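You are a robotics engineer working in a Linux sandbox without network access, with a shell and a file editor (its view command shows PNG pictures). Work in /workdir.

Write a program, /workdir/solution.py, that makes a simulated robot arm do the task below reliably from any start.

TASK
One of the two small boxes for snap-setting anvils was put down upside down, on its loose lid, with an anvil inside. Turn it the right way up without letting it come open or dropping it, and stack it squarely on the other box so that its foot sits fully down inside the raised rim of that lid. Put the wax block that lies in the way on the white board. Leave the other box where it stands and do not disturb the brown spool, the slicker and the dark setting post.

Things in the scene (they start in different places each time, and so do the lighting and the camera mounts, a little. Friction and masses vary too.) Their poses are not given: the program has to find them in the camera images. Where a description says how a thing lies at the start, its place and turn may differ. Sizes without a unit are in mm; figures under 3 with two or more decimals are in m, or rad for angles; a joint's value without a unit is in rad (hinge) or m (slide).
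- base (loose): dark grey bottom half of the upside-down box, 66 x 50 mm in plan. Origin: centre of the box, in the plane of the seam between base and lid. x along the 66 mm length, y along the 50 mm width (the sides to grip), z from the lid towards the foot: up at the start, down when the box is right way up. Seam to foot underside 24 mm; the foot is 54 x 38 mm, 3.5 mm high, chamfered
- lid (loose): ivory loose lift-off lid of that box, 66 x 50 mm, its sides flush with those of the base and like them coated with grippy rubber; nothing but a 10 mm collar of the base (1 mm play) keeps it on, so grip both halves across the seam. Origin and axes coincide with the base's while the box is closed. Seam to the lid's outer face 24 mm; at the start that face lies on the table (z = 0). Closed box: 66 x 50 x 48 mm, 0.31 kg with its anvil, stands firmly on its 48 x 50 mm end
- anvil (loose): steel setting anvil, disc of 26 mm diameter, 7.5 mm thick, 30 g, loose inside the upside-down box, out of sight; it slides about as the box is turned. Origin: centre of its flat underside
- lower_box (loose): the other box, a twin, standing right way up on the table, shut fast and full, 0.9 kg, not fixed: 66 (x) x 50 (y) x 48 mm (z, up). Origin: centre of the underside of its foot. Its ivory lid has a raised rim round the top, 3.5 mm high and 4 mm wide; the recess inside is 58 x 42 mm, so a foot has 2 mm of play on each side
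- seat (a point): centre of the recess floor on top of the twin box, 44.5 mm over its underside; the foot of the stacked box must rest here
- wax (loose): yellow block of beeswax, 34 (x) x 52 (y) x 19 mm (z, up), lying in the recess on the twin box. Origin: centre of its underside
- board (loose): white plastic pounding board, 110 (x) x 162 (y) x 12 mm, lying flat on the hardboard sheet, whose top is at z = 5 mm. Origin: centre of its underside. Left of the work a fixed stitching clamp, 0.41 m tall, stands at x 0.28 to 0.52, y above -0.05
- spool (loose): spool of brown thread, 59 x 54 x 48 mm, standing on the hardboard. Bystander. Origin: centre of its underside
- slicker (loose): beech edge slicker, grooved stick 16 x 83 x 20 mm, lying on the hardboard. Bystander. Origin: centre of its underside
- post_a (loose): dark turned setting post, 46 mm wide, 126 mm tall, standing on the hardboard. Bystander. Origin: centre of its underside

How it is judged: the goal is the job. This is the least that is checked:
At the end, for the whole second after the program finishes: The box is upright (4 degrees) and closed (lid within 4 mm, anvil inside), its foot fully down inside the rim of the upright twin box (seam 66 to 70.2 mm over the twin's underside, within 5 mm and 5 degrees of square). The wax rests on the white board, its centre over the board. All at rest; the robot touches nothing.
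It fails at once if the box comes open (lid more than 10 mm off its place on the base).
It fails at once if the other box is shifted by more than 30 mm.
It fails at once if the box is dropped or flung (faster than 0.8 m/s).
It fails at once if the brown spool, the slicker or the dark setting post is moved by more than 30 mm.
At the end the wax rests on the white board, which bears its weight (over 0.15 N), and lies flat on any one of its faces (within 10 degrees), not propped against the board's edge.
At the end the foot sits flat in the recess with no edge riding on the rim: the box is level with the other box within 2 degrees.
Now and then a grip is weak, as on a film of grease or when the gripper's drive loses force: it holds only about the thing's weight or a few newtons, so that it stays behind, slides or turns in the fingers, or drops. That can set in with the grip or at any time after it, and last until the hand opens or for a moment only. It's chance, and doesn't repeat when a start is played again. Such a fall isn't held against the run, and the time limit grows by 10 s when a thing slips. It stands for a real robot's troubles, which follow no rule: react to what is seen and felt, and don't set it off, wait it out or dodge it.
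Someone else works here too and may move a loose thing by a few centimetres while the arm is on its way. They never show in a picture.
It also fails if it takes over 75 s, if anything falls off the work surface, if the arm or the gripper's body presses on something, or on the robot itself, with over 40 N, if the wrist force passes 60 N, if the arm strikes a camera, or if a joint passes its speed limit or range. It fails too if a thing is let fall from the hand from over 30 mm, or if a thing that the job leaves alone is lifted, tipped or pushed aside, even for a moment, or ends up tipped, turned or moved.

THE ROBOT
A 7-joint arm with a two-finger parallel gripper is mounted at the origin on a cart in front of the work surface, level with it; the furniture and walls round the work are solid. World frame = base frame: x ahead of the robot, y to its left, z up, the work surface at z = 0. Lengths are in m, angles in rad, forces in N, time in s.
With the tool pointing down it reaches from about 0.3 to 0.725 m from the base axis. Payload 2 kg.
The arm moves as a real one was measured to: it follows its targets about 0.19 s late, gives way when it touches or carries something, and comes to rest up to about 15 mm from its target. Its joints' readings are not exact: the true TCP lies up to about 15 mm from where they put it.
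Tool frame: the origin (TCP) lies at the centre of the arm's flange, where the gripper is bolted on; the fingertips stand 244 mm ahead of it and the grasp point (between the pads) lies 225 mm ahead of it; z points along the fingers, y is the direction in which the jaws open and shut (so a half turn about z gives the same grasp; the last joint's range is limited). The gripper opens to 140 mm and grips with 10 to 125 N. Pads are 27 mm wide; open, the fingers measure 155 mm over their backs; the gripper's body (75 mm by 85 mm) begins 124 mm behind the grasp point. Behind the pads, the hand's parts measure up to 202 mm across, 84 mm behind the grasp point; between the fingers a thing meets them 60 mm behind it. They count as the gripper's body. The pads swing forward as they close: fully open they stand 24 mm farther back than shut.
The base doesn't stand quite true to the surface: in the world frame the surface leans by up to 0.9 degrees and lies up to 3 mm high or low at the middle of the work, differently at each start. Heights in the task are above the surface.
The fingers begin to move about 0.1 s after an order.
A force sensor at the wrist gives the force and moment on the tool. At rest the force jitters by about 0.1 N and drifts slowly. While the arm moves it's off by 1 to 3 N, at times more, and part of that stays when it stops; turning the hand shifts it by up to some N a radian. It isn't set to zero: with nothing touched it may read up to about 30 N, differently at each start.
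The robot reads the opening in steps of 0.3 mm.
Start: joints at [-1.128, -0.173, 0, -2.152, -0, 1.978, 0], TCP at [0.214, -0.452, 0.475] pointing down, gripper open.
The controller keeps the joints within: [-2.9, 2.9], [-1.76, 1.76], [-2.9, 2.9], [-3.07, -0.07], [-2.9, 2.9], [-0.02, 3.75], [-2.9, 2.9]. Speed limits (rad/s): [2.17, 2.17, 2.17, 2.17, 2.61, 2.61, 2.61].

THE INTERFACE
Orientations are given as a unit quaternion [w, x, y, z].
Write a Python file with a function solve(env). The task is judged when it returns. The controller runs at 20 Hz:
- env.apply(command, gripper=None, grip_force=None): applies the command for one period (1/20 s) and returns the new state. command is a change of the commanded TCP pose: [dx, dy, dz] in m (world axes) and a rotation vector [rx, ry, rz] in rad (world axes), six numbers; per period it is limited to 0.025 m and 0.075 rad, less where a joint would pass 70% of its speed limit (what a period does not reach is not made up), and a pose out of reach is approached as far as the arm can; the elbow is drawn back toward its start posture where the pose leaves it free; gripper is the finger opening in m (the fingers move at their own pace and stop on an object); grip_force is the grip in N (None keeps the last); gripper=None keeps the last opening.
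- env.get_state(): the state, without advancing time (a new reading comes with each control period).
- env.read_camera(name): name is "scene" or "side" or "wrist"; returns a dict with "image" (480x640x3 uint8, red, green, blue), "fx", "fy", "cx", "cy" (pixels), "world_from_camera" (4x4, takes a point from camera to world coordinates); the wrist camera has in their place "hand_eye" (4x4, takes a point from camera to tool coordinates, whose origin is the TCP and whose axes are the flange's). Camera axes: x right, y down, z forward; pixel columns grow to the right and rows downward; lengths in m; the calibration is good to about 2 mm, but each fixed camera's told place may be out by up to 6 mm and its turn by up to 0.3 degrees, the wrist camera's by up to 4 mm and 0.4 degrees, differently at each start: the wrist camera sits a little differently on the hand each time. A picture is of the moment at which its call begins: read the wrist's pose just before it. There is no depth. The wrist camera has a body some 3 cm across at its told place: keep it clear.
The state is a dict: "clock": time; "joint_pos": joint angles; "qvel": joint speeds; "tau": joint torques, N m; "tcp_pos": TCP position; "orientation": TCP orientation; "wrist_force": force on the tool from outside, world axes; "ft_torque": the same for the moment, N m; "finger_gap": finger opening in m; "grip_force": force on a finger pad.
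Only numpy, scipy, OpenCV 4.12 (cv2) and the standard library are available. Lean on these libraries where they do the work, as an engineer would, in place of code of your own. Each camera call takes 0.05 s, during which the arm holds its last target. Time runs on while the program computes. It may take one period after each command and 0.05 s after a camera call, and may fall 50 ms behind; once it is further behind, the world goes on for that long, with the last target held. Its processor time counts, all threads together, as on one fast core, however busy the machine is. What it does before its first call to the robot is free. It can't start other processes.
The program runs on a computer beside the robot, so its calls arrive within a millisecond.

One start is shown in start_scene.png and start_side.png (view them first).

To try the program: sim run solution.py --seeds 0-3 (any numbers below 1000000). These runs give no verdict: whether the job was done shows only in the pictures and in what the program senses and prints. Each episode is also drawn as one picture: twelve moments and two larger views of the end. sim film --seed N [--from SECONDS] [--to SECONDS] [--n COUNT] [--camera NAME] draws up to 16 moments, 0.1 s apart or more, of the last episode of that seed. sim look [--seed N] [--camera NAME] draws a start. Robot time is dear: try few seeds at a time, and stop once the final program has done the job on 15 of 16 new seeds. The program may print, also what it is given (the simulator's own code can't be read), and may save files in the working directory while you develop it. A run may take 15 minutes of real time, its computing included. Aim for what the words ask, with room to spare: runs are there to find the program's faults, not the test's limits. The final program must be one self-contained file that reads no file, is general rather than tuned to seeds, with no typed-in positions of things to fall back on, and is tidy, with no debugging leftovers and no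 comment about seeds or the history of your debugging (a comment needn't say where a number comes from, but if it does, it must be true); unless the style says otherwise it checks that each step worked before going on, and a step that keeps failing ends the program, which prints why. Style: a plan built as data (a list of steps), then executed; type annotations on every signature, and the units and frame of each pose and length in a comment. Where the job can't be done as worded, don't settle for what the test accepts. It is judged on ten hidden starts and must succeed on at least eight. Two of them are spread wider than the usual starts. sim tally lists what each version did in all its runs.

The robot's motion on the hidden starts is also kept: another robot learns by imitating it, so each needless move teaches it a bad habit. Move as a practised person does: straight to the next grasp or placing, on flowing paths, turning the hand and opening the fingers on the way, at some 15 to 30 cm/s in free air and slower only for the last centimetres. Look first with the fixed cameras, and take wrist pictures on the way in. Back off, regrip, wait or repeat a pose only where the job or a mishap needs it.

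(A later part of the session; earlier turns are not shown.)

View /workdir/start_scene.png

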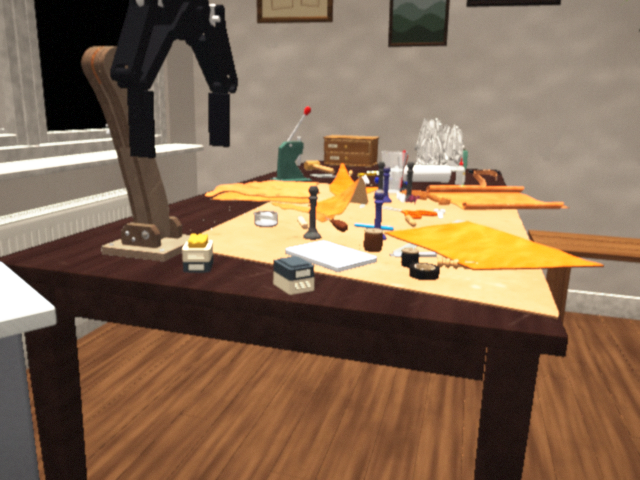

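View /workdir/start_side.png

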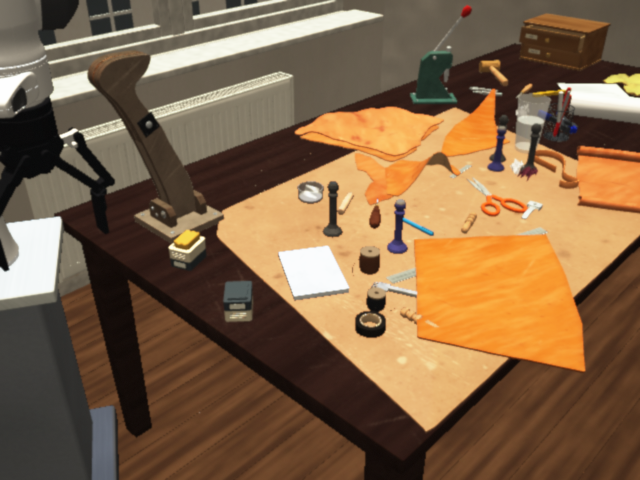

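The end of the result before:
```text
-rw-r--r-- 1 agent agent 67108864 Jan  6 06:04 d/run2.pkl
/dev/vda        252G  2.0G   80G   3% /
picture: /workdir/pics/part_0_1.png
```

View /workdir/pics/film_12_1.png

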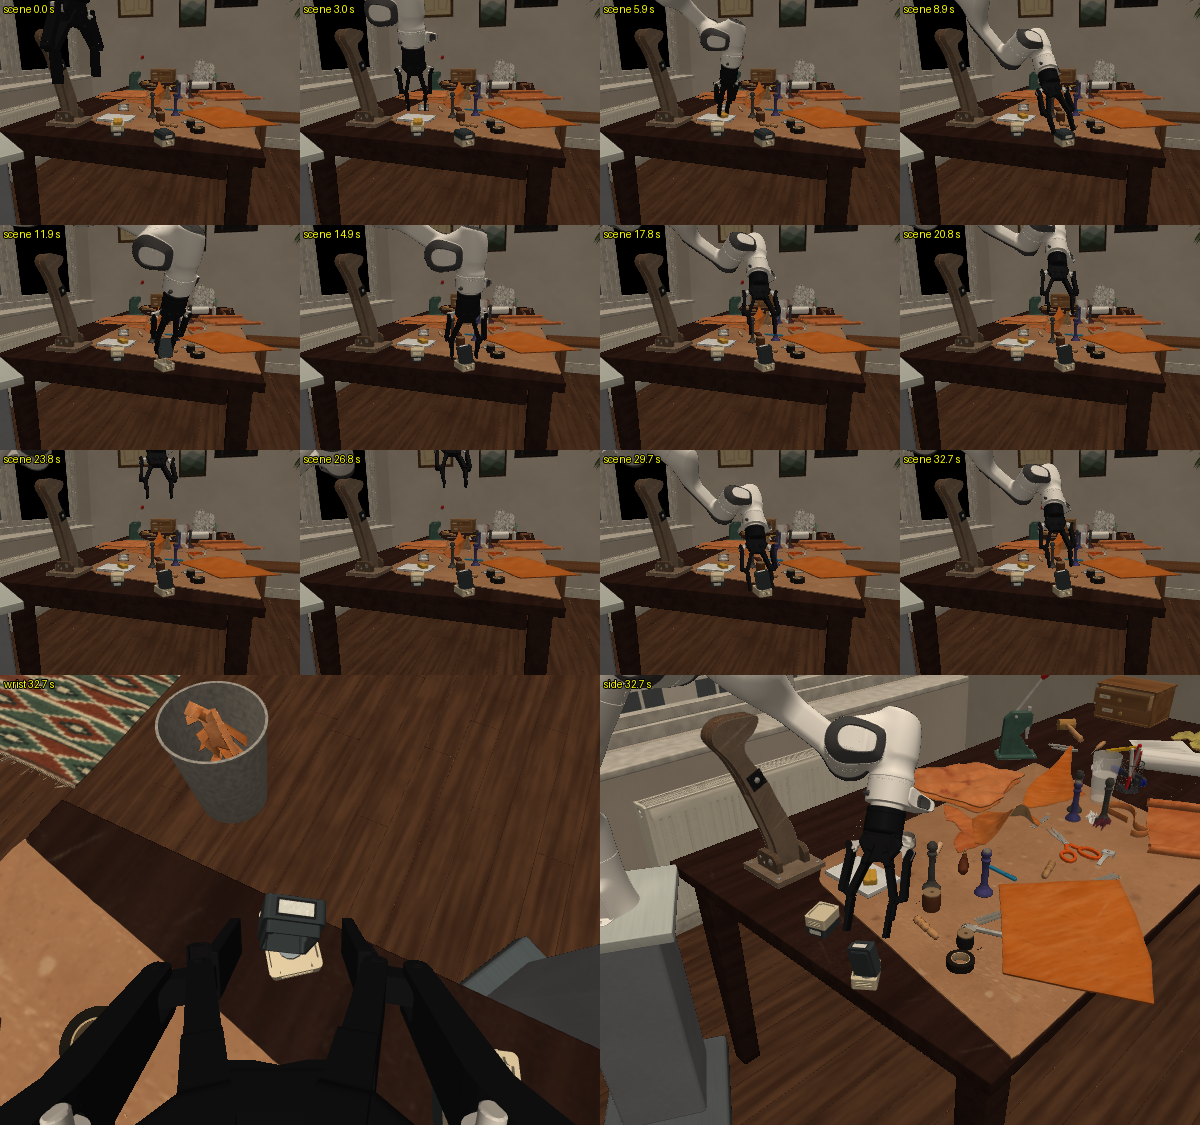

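```bash
cd /workdir; sim film --seed 1 --from 9.3 --to 11.2 --n 12 --camera side
```

View /workdir/pics/part_0_1.png

```text
picture: /workdir/pics/part_1_1.png
```

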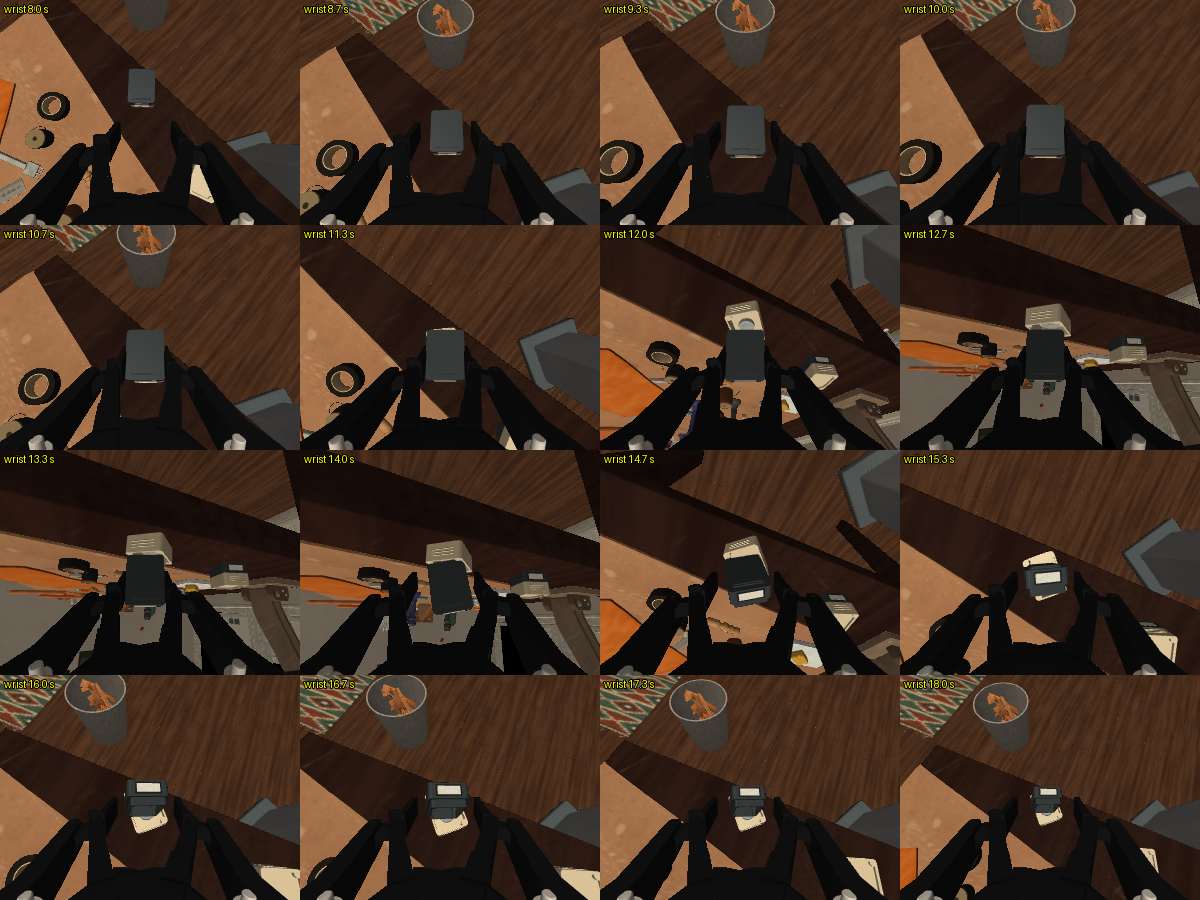

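```bash
cd /workdir; sim film --seed 1 --from 9.8 --to 10.6 --n 2 --camera side; python3 -c "
import cv2,glob
for f in sorted(glob.glob('pics/part*')): print(f,cv2.imread(f).shape)"
```

View /workdir/pics/part_1_1.png

```text
picture: /workdir/pics/part_2_1.png
pics/part_0_1.png (900, 1200, 3)
pics/part_1_1.png (675, 1200, 3)
pics/part_2_1.png (450, 1200, 3)
```

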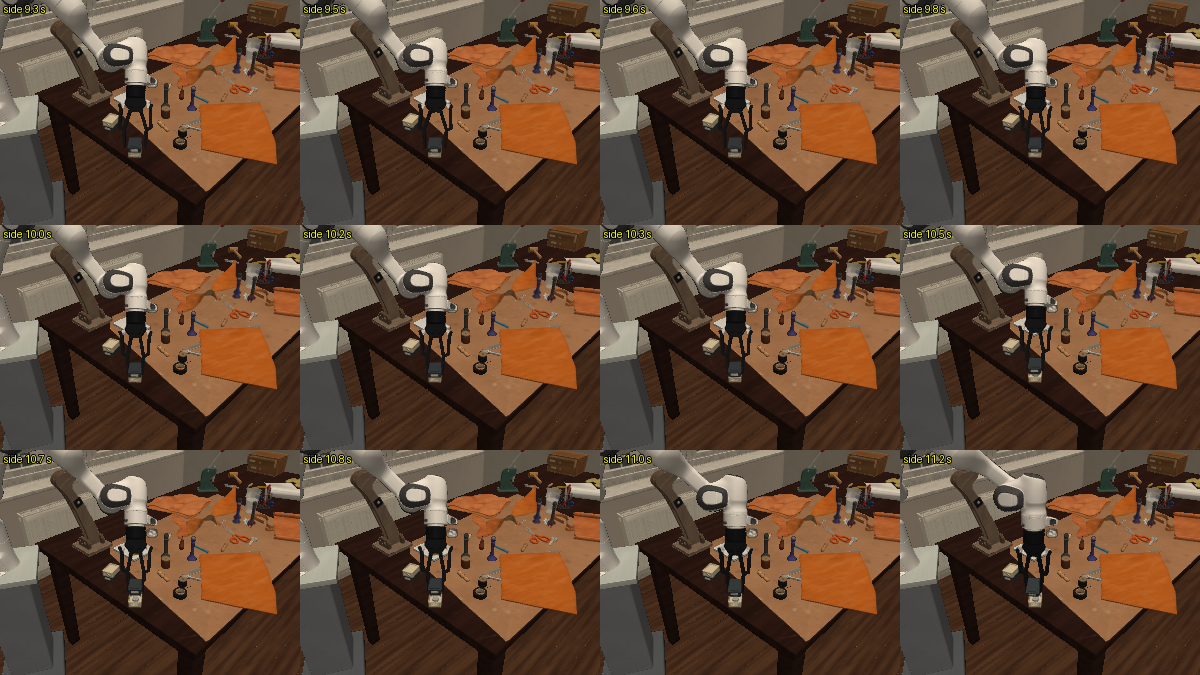

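```bash
cd /workdir; sim film --seed 1 --from 9.8 --to 10.6 --n 2 --camera wrist; sim film --seed 1 --from 9.8 --to 10.6 --n 2 --camera scene; python3 -c "
import cv2,numpy as np
r=lambda f,x,y,w:[cv2.resize(cv2.imread(f)[y:y+w,x+o:x+o+w],(600,600),interpolation=cv2.INTER_CUBIC) for o in(0,600)]
a=r('pics/part_2_1.png',215,215,110);b=r('pics/part_3_1.png',200,180,180);c=r('pics/part_4_1.png',275,195,110)
im=np.hstack([np.vstack(a),np.vstack(b),np.vstack(c)]);cv2.imwrite('m.png',(255*(im/255)**.55).astype('u1'))"
```

View /workdir/m.png

```text
picture: /workdir/pics/part_3_1.png
picture: /workdir/pics/part_4_1.png
```

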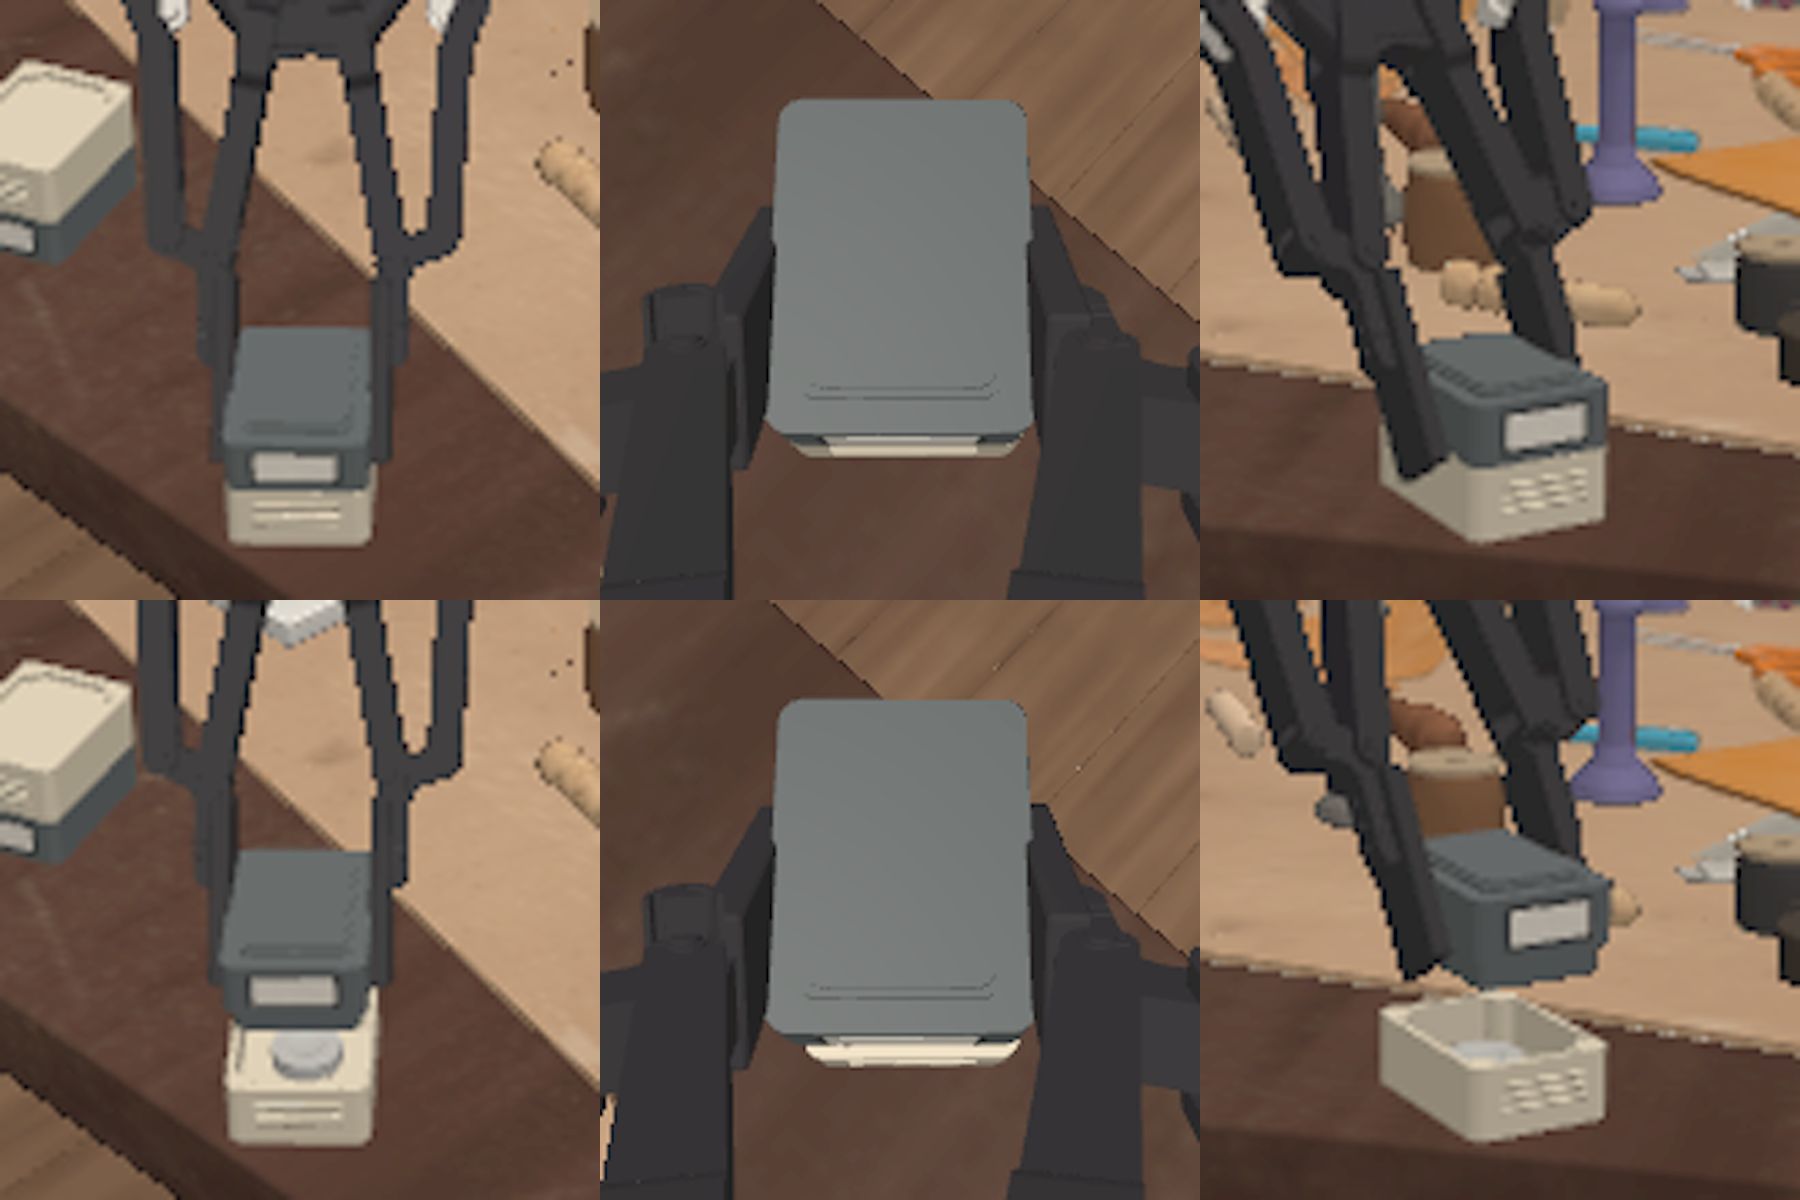

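```bash
cd /workdir; cat solution.py > p2.py; cat >> p2.py <<'E'

import pickle
def solve(env):
    global BOX_BITE
    np.set_printoptions(precision=2,suppress=True)
    j=Job(env);j.survey();j.watch(['twin']);a=j.arm;out=[]
    def hold(ref,n,trim=True):
        F=[]
        for _ in range(n): a.follow(ref,trim);F.append(a.state['wrist_force'])
        return np.mean(F[-4:],0)
    for tilt,bite,force in TESTS:
        BOX_BITE=bite;GRIP_FORCE['box']=force
        j.pick(Pick('box',73*DEG,tilt*DEG));ref=a.reference.copy();g=a.gap
        hold(ref+[0,0,.008,0,0,0],14);sc=a.look('scene');w=a.look('wrist');z=a.hand[2]-ref[2]
        print(tilt,bite,force,'gap %.1f'%(g*1e3),a.state['grip_force'],'z %.1f'%(z*1e3))
        out.append((cv2.getRectSubPix(sc.image,(90,90),tuple(map(float,sc.project(ref[:3])))),w.image[200:380,220:400]))
        a.load=0;hold(ref-[0,0,.001,0,0,0],10);j.release()
    pickle.dump(out,open('d/p2.pkl','wb'))
TESTS=[(35,.010,12),(35,.010,25),(35,.010,45),(35,.010,120),(35,.014,25),(55,.010,12),(55,.010,25),(55,.010,70),(55,.016,25),(55,.016,70)]
E
cat > a3.py <<'E'
import pickle,cv2,numpy as np
o=pickle.load(open('d/p2.pkl','rb'));o+= [o[-1]]*(-len(o)%5)
T=[np.vstack([cv2.resize((255*(x/255)**.7).astype('u1')[...,::-1],(380,380),interpolation=cv2.INTER_CUBIC) for x in p]) for p in o]
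cv2.imwrite('m.png',np.vstack([np.hstack(T[i:i+5]) for i in range(0,len(T),5)]))
E
sim run p2.py --seeds 1; python3 a3.py
```

View /workdir/m.png

```text
seed 1: ran (27.43 s, 0.18 s of it while the program computed)
  peaks (forces smoothed over 0.04 s; joint_speed as a share of its limit): {'wrist_N': 12.79, 'joint_speed': 0.35}
  printed:
    35 0.01 12 gap 49.6 14.0234693326056 z 10.3
    35 0.01 25 gap 49.3 25.507032796740532 z 9.7
    35 0.01 45 gap 49.0 44.79313756339252 z 10.2
    35 0.01 120 gap 46.8 119.63347225031669 z 9.0
    35 0.014 25 gap 49.3 27.24785662314389 z 10.2
    55 0.01 12 gap 49.6 14.970628498122096 z 11.0
    55 0.01 25 gap 49.3 25.96940193325281 z 5.8
    55 0.01 70 gap 48.3 69.36973148104471 z 7.6
    55 0.016 25 gap 49.6 25.57123647071421 z 8.3
    55 0.016 70 gap 48.7 69.37122259940224 z 8.3
seed 1 drawn, picture: /workdir/pics/film_13_1.png
1 run
```

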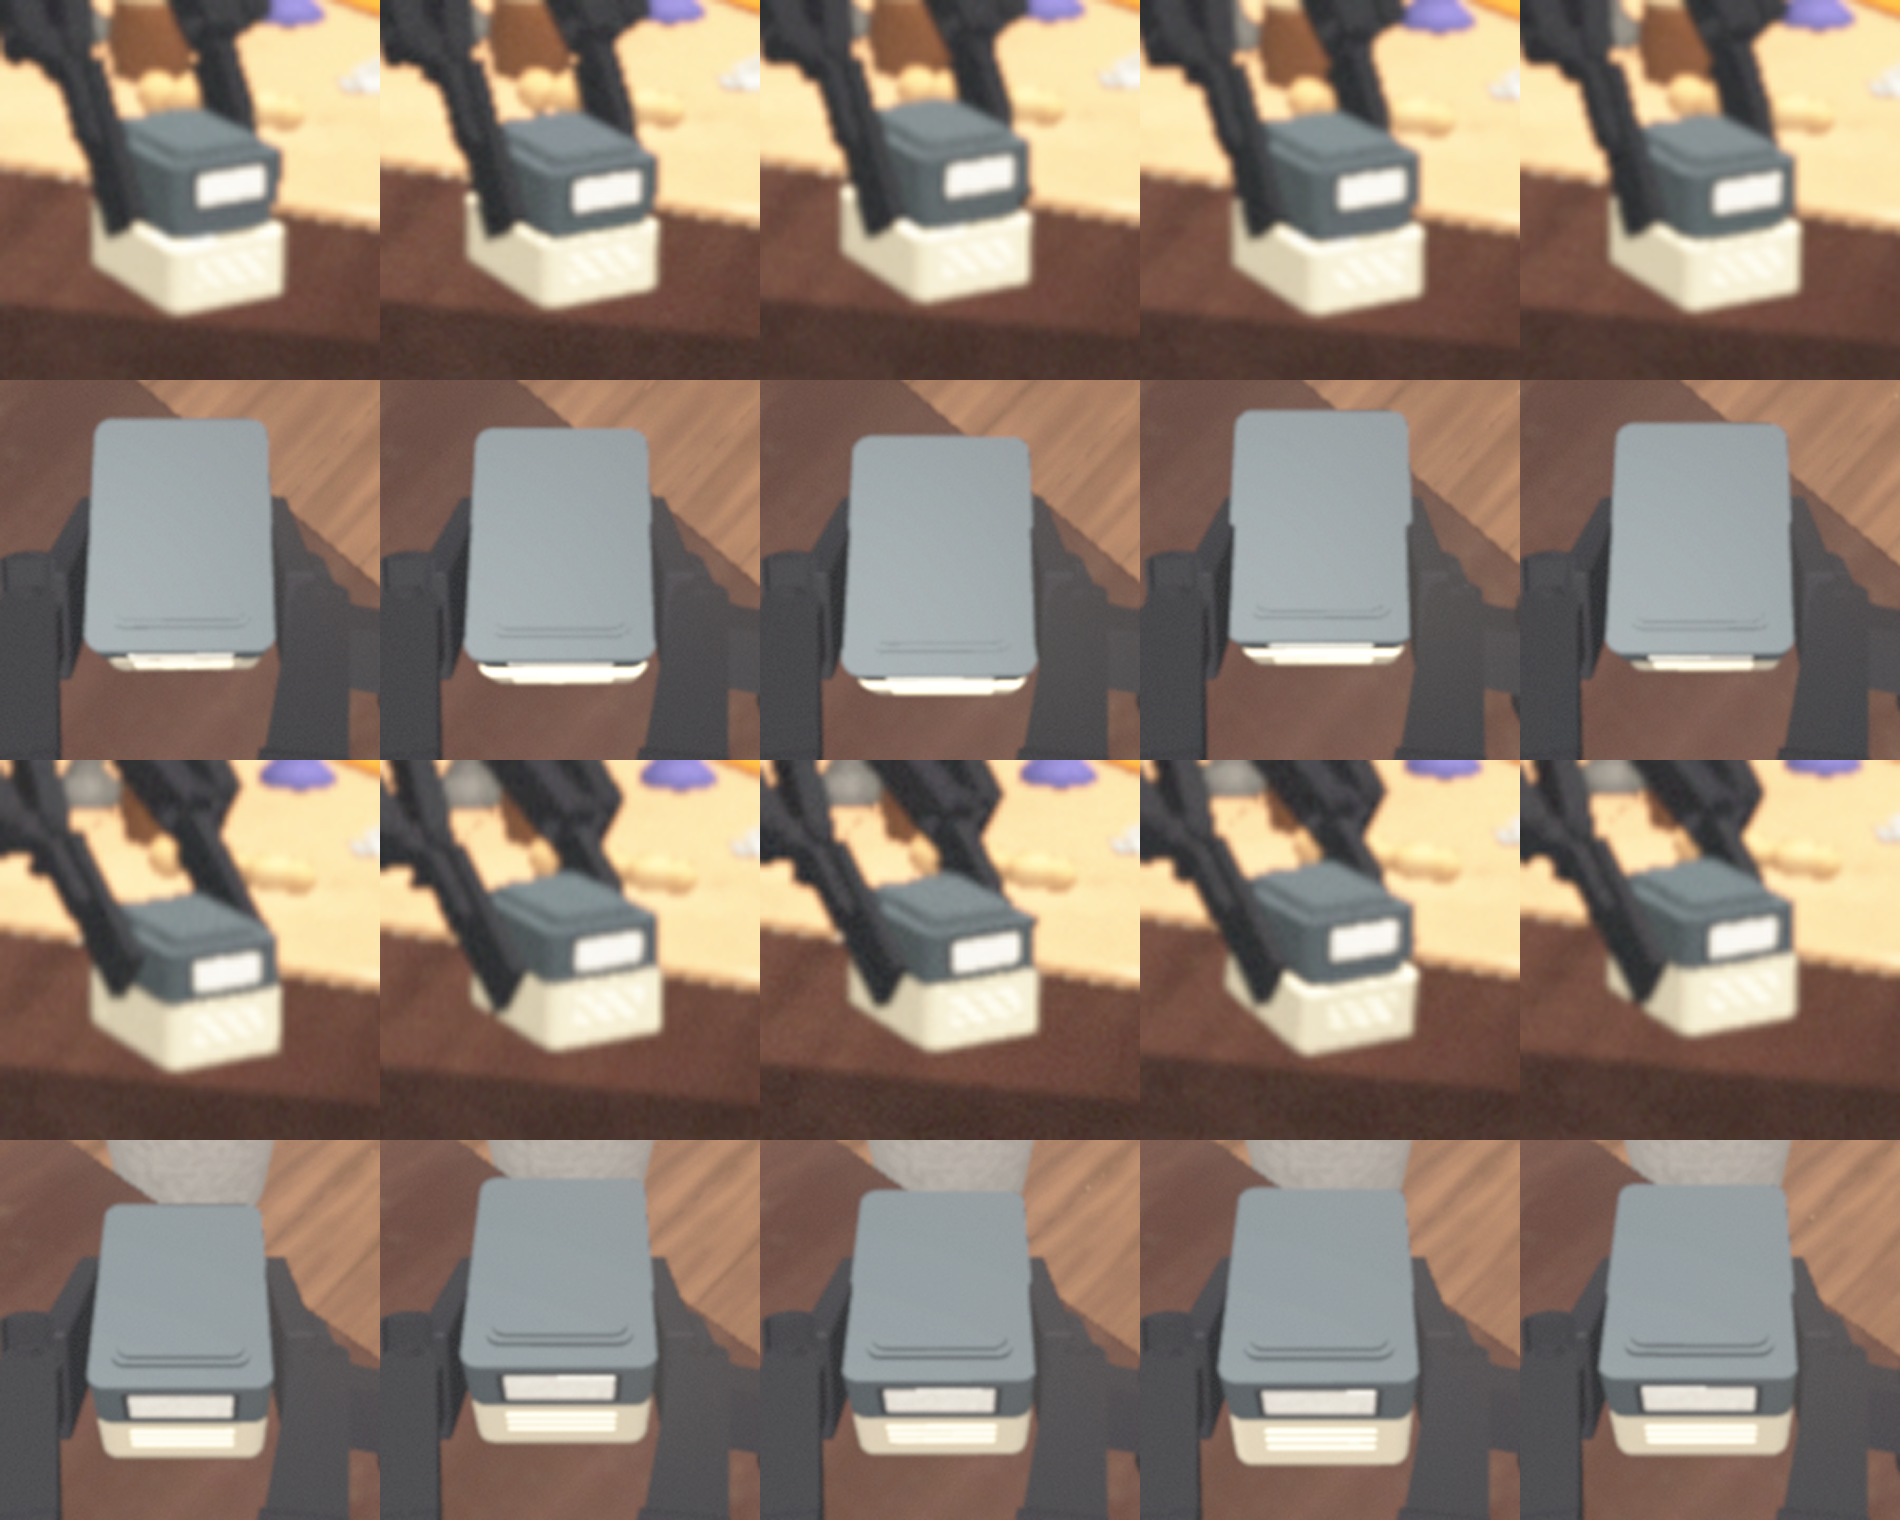

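```bash
cd /workdir; cat solution.py > p2.py; cat >> p2.py <<'E'

import pickle
P=[0,0]
def gg(self,step):
    tr=self.things['box'];az=step.azimuth+wrap(heading(tr.pose[:3,1])+QUARTER-step.azimuth,np.pi)
    goal=np.r_[tr.pose[:3,3],az,step.tilt,0.];T=tool_pose(goal);a=step.tilt;l0,d=P
    p=(-d-(l0-.0135)*np.sin(a))/np.cos(a)
    goal[:3]+=-l0*T[:3,0]-(p+tip_reach(.05)-GRASP_REACH)*T[:3,2];return goal
Job.grasp_goal=gg
def solve(env):
    np.set_printoptions(precision=2,suppress=True)
    j=Job(env);j.survey();j.watch(['twin']);a=j.arm;out=[]
    def hold(ref,n,trim=True):
        for _ in range(n): a.follow(ref,trim)
    for tilt,l0,d,force in TESTS:
        P[:]=l0*1e-3,d*1e-3;GRIP_FORCE['box']=force
        j.pick(Pick('box',73*DEG,tilt*DEG));ref=a.reference.copy();g=a.gap;G=np.linalg.inv(j.things['box'].grip)
        hold(ref+[0,0,.006,0,0,0],14);sc=a.look('scene');w=a.look('wrist');z=a.hand[2]-ref[2];gr=j.things['box'].grip
        print(tilt,l0,d,force,'gap %.1f'%(g*1e3),'z %.1f'%(z*1e3),'l0 %.1f bite %.1f'%(gr[0,3]*1e3,(tip_reach(.05)-gr[2,3])*1e3))
        out.append((cv2.getRectSubPix(sc.image,(90,90),tuple(map(float,sc.project(ref[:3])))),w.image[180:360,220:400]))
        a.load=0;hold(ref-[0,0,.001,0,0,0],10);j.release()
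    pickle.dump(out,open('d/p2.pkl','wb'))
TESTS=[(35,-17,18,10),(35,-17,18,70),(45,-14,18,10),(45,-9,18,10),(45,-20,18,10),(55,-14,18,10),(55,-9,18,10),(55,-4,18,10),(62,-6,18,10),(62,0,18,10)]
E
sim run p2.py --seeds 1; python3 a3.py
```

View /workdir/m.png

```text
seed 1: ran (29.24 s, 0.24 s of it while the program computed)
  peaks (forces smoothed over 0.04 s; joint_speed as a share of its limit): {'wrist_N': 5.58, 'joint_speed': 0.25}
  printed:
    35 -17 18 10 gap 49.6 z 5.9 l0 -16.4 bite 2.8
    35 -17 18 70 gap 47.4 z 4.9 l0 -17.6 bite 1.2
    45 -14 18 10 gap 49.6 z 7.6 l0 -6.8 bite 1.4
    45 -9 18 10 gap 49.6 z 7.4 l0 -7.0 bite 4.9
    45 -20 18 10 gap 49.3 z 4.3 l0 -22.6 bite -10.1
    55 -14 18 10 gap 49.6 z 6.5 l0 -8.4 bite -6.2
    55 -9 18 10 gap 49.6 z 5.8 l0 -11.2 bite -2.7
    55 -4 18 10 gap 49.6 z 9.0 l0 -2.7 bite 8.9
    62 -6 18 10 gap 49.6 z 5.7 l0 -2.2 bite 4.4
    62 0 18 10 gap 49.6 z 5.2 l0 0.2 bite 13.9
seed 1 drawn, picture: /workdir/pics/film_14_1.png
1 run
```

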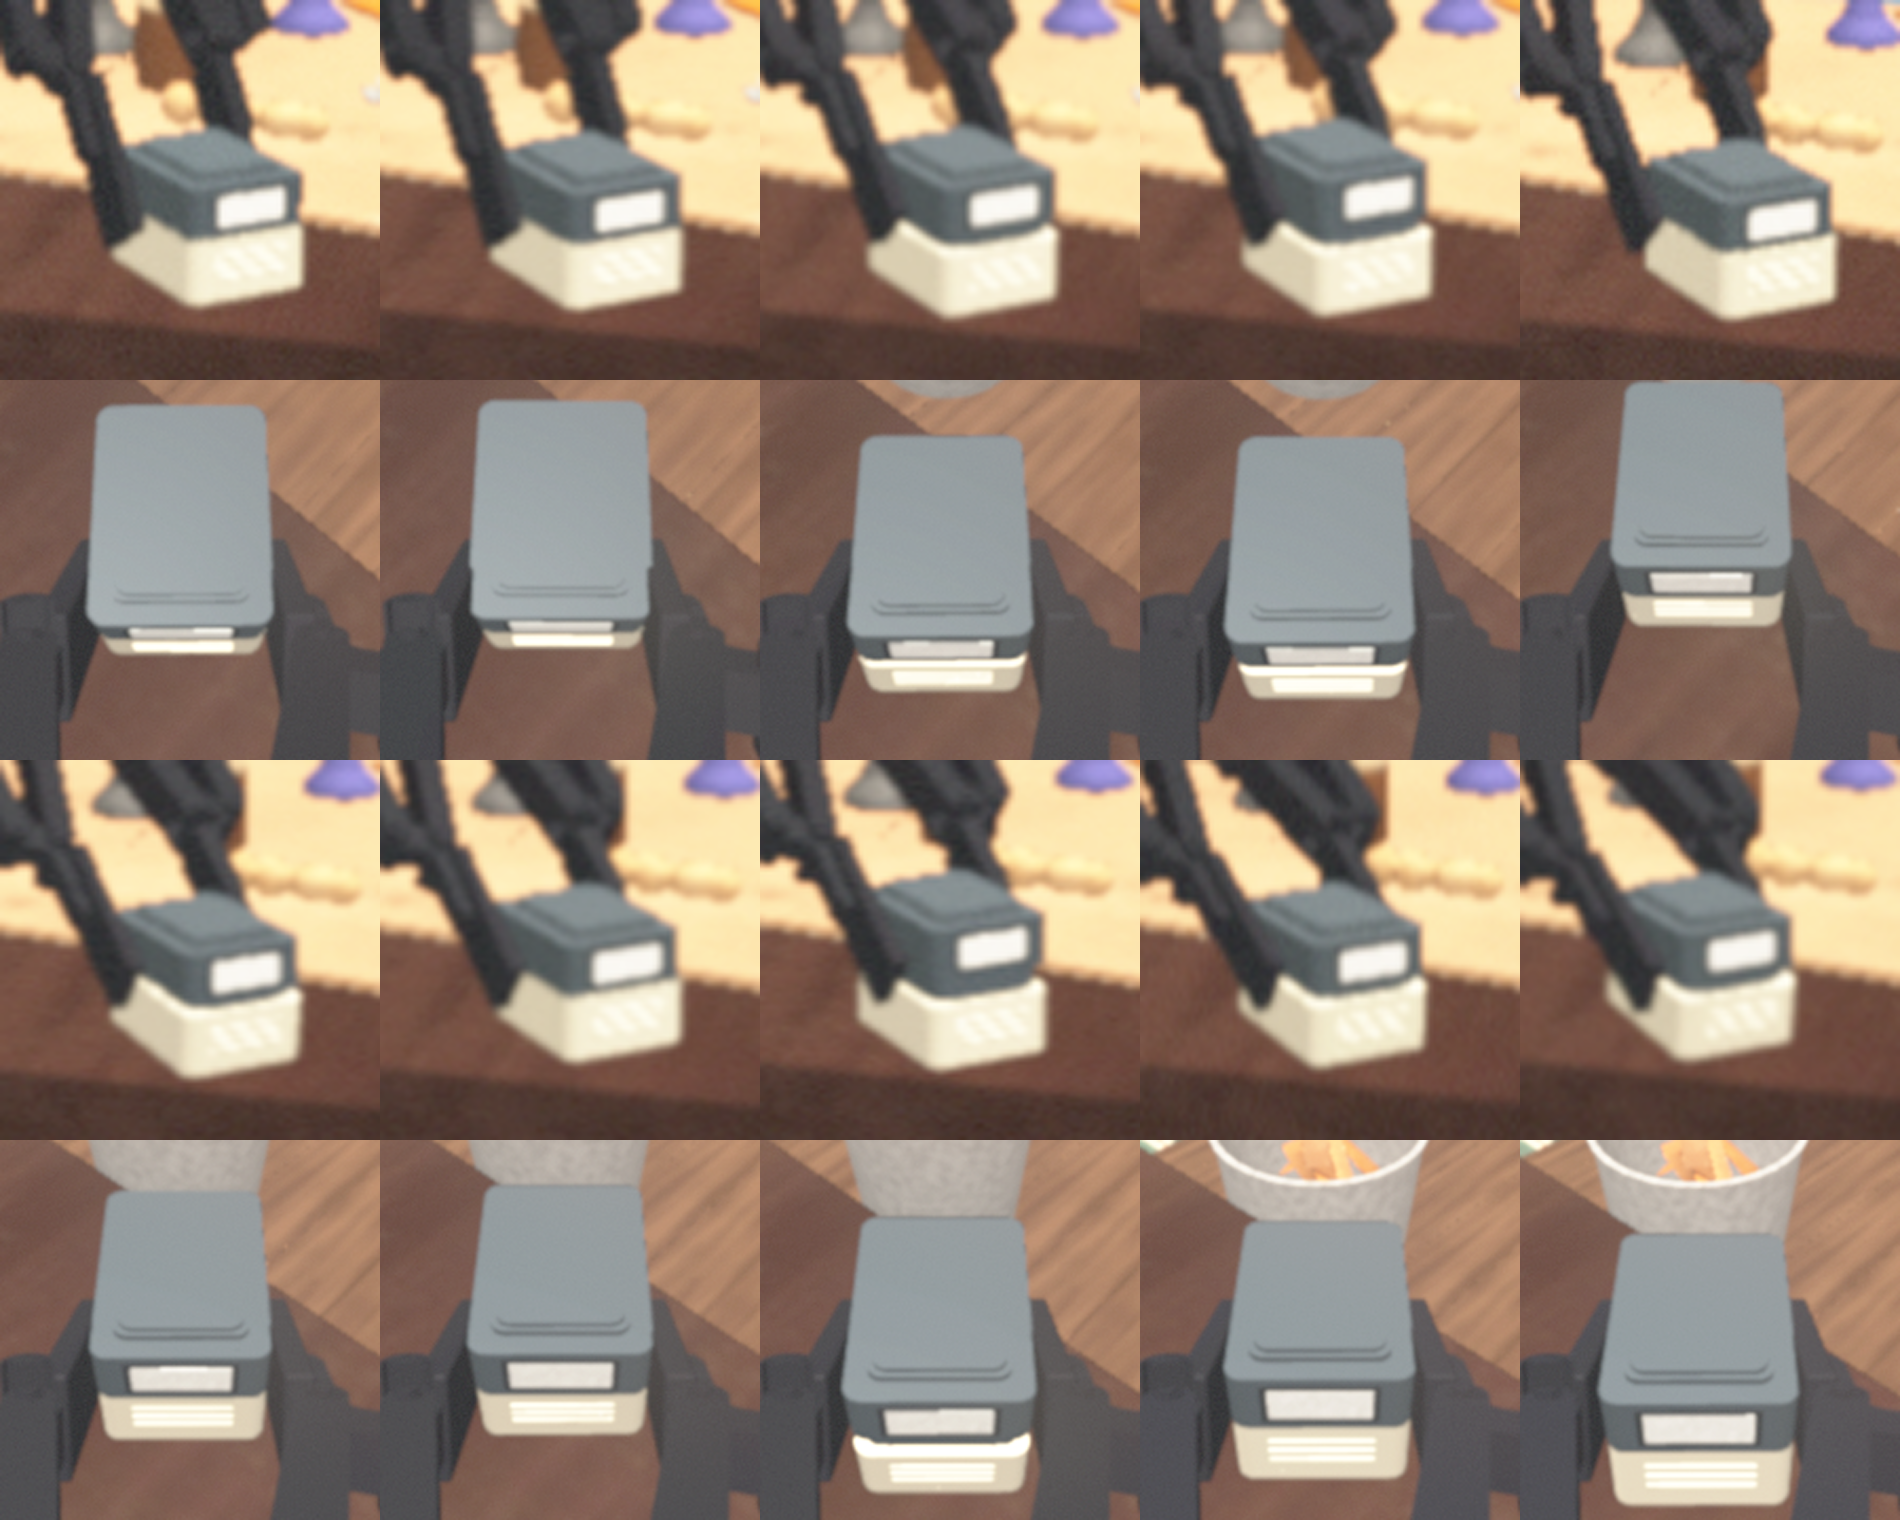

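```bash
cd /workdir; cat > p2tail.py <<'E'

import pickle
P=[0,0]
def gg(self,step):
    tr=self.things['box'];az=step.azimuth+wrap(heading(tr.pose[:3,1])+QUARTER-step.azimuth,np.pi)
    goal=np.r_[tr.pose[:3,3],az,step.tilt,0.];T=tool_pose(goal);a=step.tilt;l0,d=P
    p=(-d-(l0-.0135)*np.sin(a))/np.cos(a)
    goal[:3]+=-l0*T[:3,0]-(p+tip_reach(.05)-GRASP_REACH)*T[:3,2];return goal
Job.grasp_goal=gg
LID=Shape(.066,.05,.0045,(-.024,0),(IVORY,),BOX_HALF);BASE=Shape(.066,.05,.0045,(0,.0205),(GREY,),BOX_HALF,BOX.bumps)
def solve(env):
    np.set_printoptions(precision=1,suppress=True)
    j=Job(env);j.survey();j.watch(['twin']);a=j.arm;out=[];b=j.things['box'];sp=b.pose
    def hold(ref,n,trim=True):
        for _ in range(n): a.follow(ref,trim)
    first=True
    for tilt,l0,d,force in TESTS:
        P[:]=l0*1e-3,d*1e-3;GRIP_FORCE['box']=force;st=Pick('box',73*DEG,tilt*DEG)
        if not first:
            g=Glide(a,j.grasp_goal(st),np.zeros(3),UP,0,-np.inf,0,0)
            while g.late<.6: j.drive(g,j.grasp_goal(st),True,['box'],.07)
        first=False
        j.pick(st);ref=a.reference.copy();g=a.gap;gr=b.grip
        s0=a.look('scene');w0=a.look('wrist')
        hold(ref+[0,0,.007,0,0,0],11);sc=a.look('scene');w=a.look('wrist');z=a.hand[2]-ref[2]
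        print(tilt,l0,d,force,'gap %.1f'%(g*1e3),'z %.1f'%(z*1e3),'l0 %.1f bite %.1f'%(gr[0,3]*1e3,(tip_reach(.05)-gr[2,3])*1e3))
        c=tuple(map(float,sc.project(b.pose[:3,3])))
        out.append((cv2.getRectSubPix(s0.image,(80,80),c),cv2.getRectSubPix(sc.image,(80,80),c),w0.image[180:360,220:400],w.image[180:360,220:400],(tilt,l0,d,force)))
        a.load=0;hold(ref-[0,0,.001,0,0,0],8);j.release()
    pickle.dump(out,open('d/p2.pkl','wb'))
E
cat solution.py p2tail.py > p2.py; echo "TESTS=[(35,l,18,80) for l in (-5,-10,-15,-20)]+[(45,l,18,80) for l in (-18,-13,-8,-3)]+[(58,l,18,80) for l in (2,-3,-8,-13)]+[(58,-9,18,30),(45,-14,18,30),(35,-18,18,30),(35,-18,14,80)]" >> p2.py
cat > a3.py <<'E'
import pickle,cv2,numpy as np
o=pickle.load(open('d/p2.pkl','rb'));o+= [o[-1]]*(-len(o)%4)
def t(p):
    im=np.hstack([cv2.resize(x[...,::-1],(240,240),interpolation=cv2.INTER_CUBIC) for x in p[:2]]);im=np.vstack([im,np.hstack([cv2.resize(x[...,::-1],(240,240),interpolation=cv2.INTER_CUBIC) for x in p[2:4]])])
    for y in (180,200): im[y,:,1]=255
    cv2.putText(im,str(p[4]),(5,260),0,.6,(0,255,255),2);return im
T=[t(p) for p in o]
cv2.imwrite('m.png',np.vstack([np.hstack(T[i:i+4]) for i in range(0,len(T),4)]))
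E
sim run p2.py --seeds 1; python3 a3.py
```

View /workdir/m.png

```text
seed 1: ran (49.68 s, 0.23 s of it while the program computed)
  peaks (forces smoothed over 0.04 s; joint_speed as a share of its limit): {'wrist_N': 8.12, 'joint_speed': 0.27}
  printed:
    35 -5 18 80 gap 47.7 z 7.4 l0 -4.5 bite 10.5
    35 -10 18 80 gap 47.4 z 6.3 l0 -13.4 bite 5.4
    35 -15 18 80 gap 47.4 z 7.2 l0 -14.9 bite 2.3
    35 -20 18 80 gap 47.1 z 7.6 l0 -20.0 bite -2.0
    45 -18 18 80 gap 46.5 z 8.1 l0 -19.3 bite -7.7
    45 -13 18 80 gap 47.4 z 7.8 l0 -12.1 bite -0.8
    45 -8 18 80 gap 47.7 z 7.1 l0 -8.2 bite 4.4
    45 -3 18 80 gap 48.0 z 6.7 l0 -3.1 bite 9.4
    58 2 18 80 gap 48.3 z 7.7 l0 -0.3 bite 14.1
    58 -3 18 80 gap 48.0 z 7.5 l0 -2.9 bite 6.5
    58 -8 18 80 gap 47.4 z 7.0 l0 -8.1 bite -0.5
    58 -13 18 80 gap 46.8 z 6.7 l0 -13.5 bite -7.7
    58 -9 18 30 gap 49.0 z 6.4 l0 -7.8 bite -2.8
    45 -14 18 30 gap 49.0 z 6.6 l0 -10.8 bite -0.9
    35 -18 18 30 gap 49.0 z 6.9 l0 -16.5 bite -0.8
    35 -18 14 80 gap 46.8 z 7.3 l0 -18.1 bite -5.3
seed 1 drawn, picture: /workdir/pics/film_15_1.png
1 run
```

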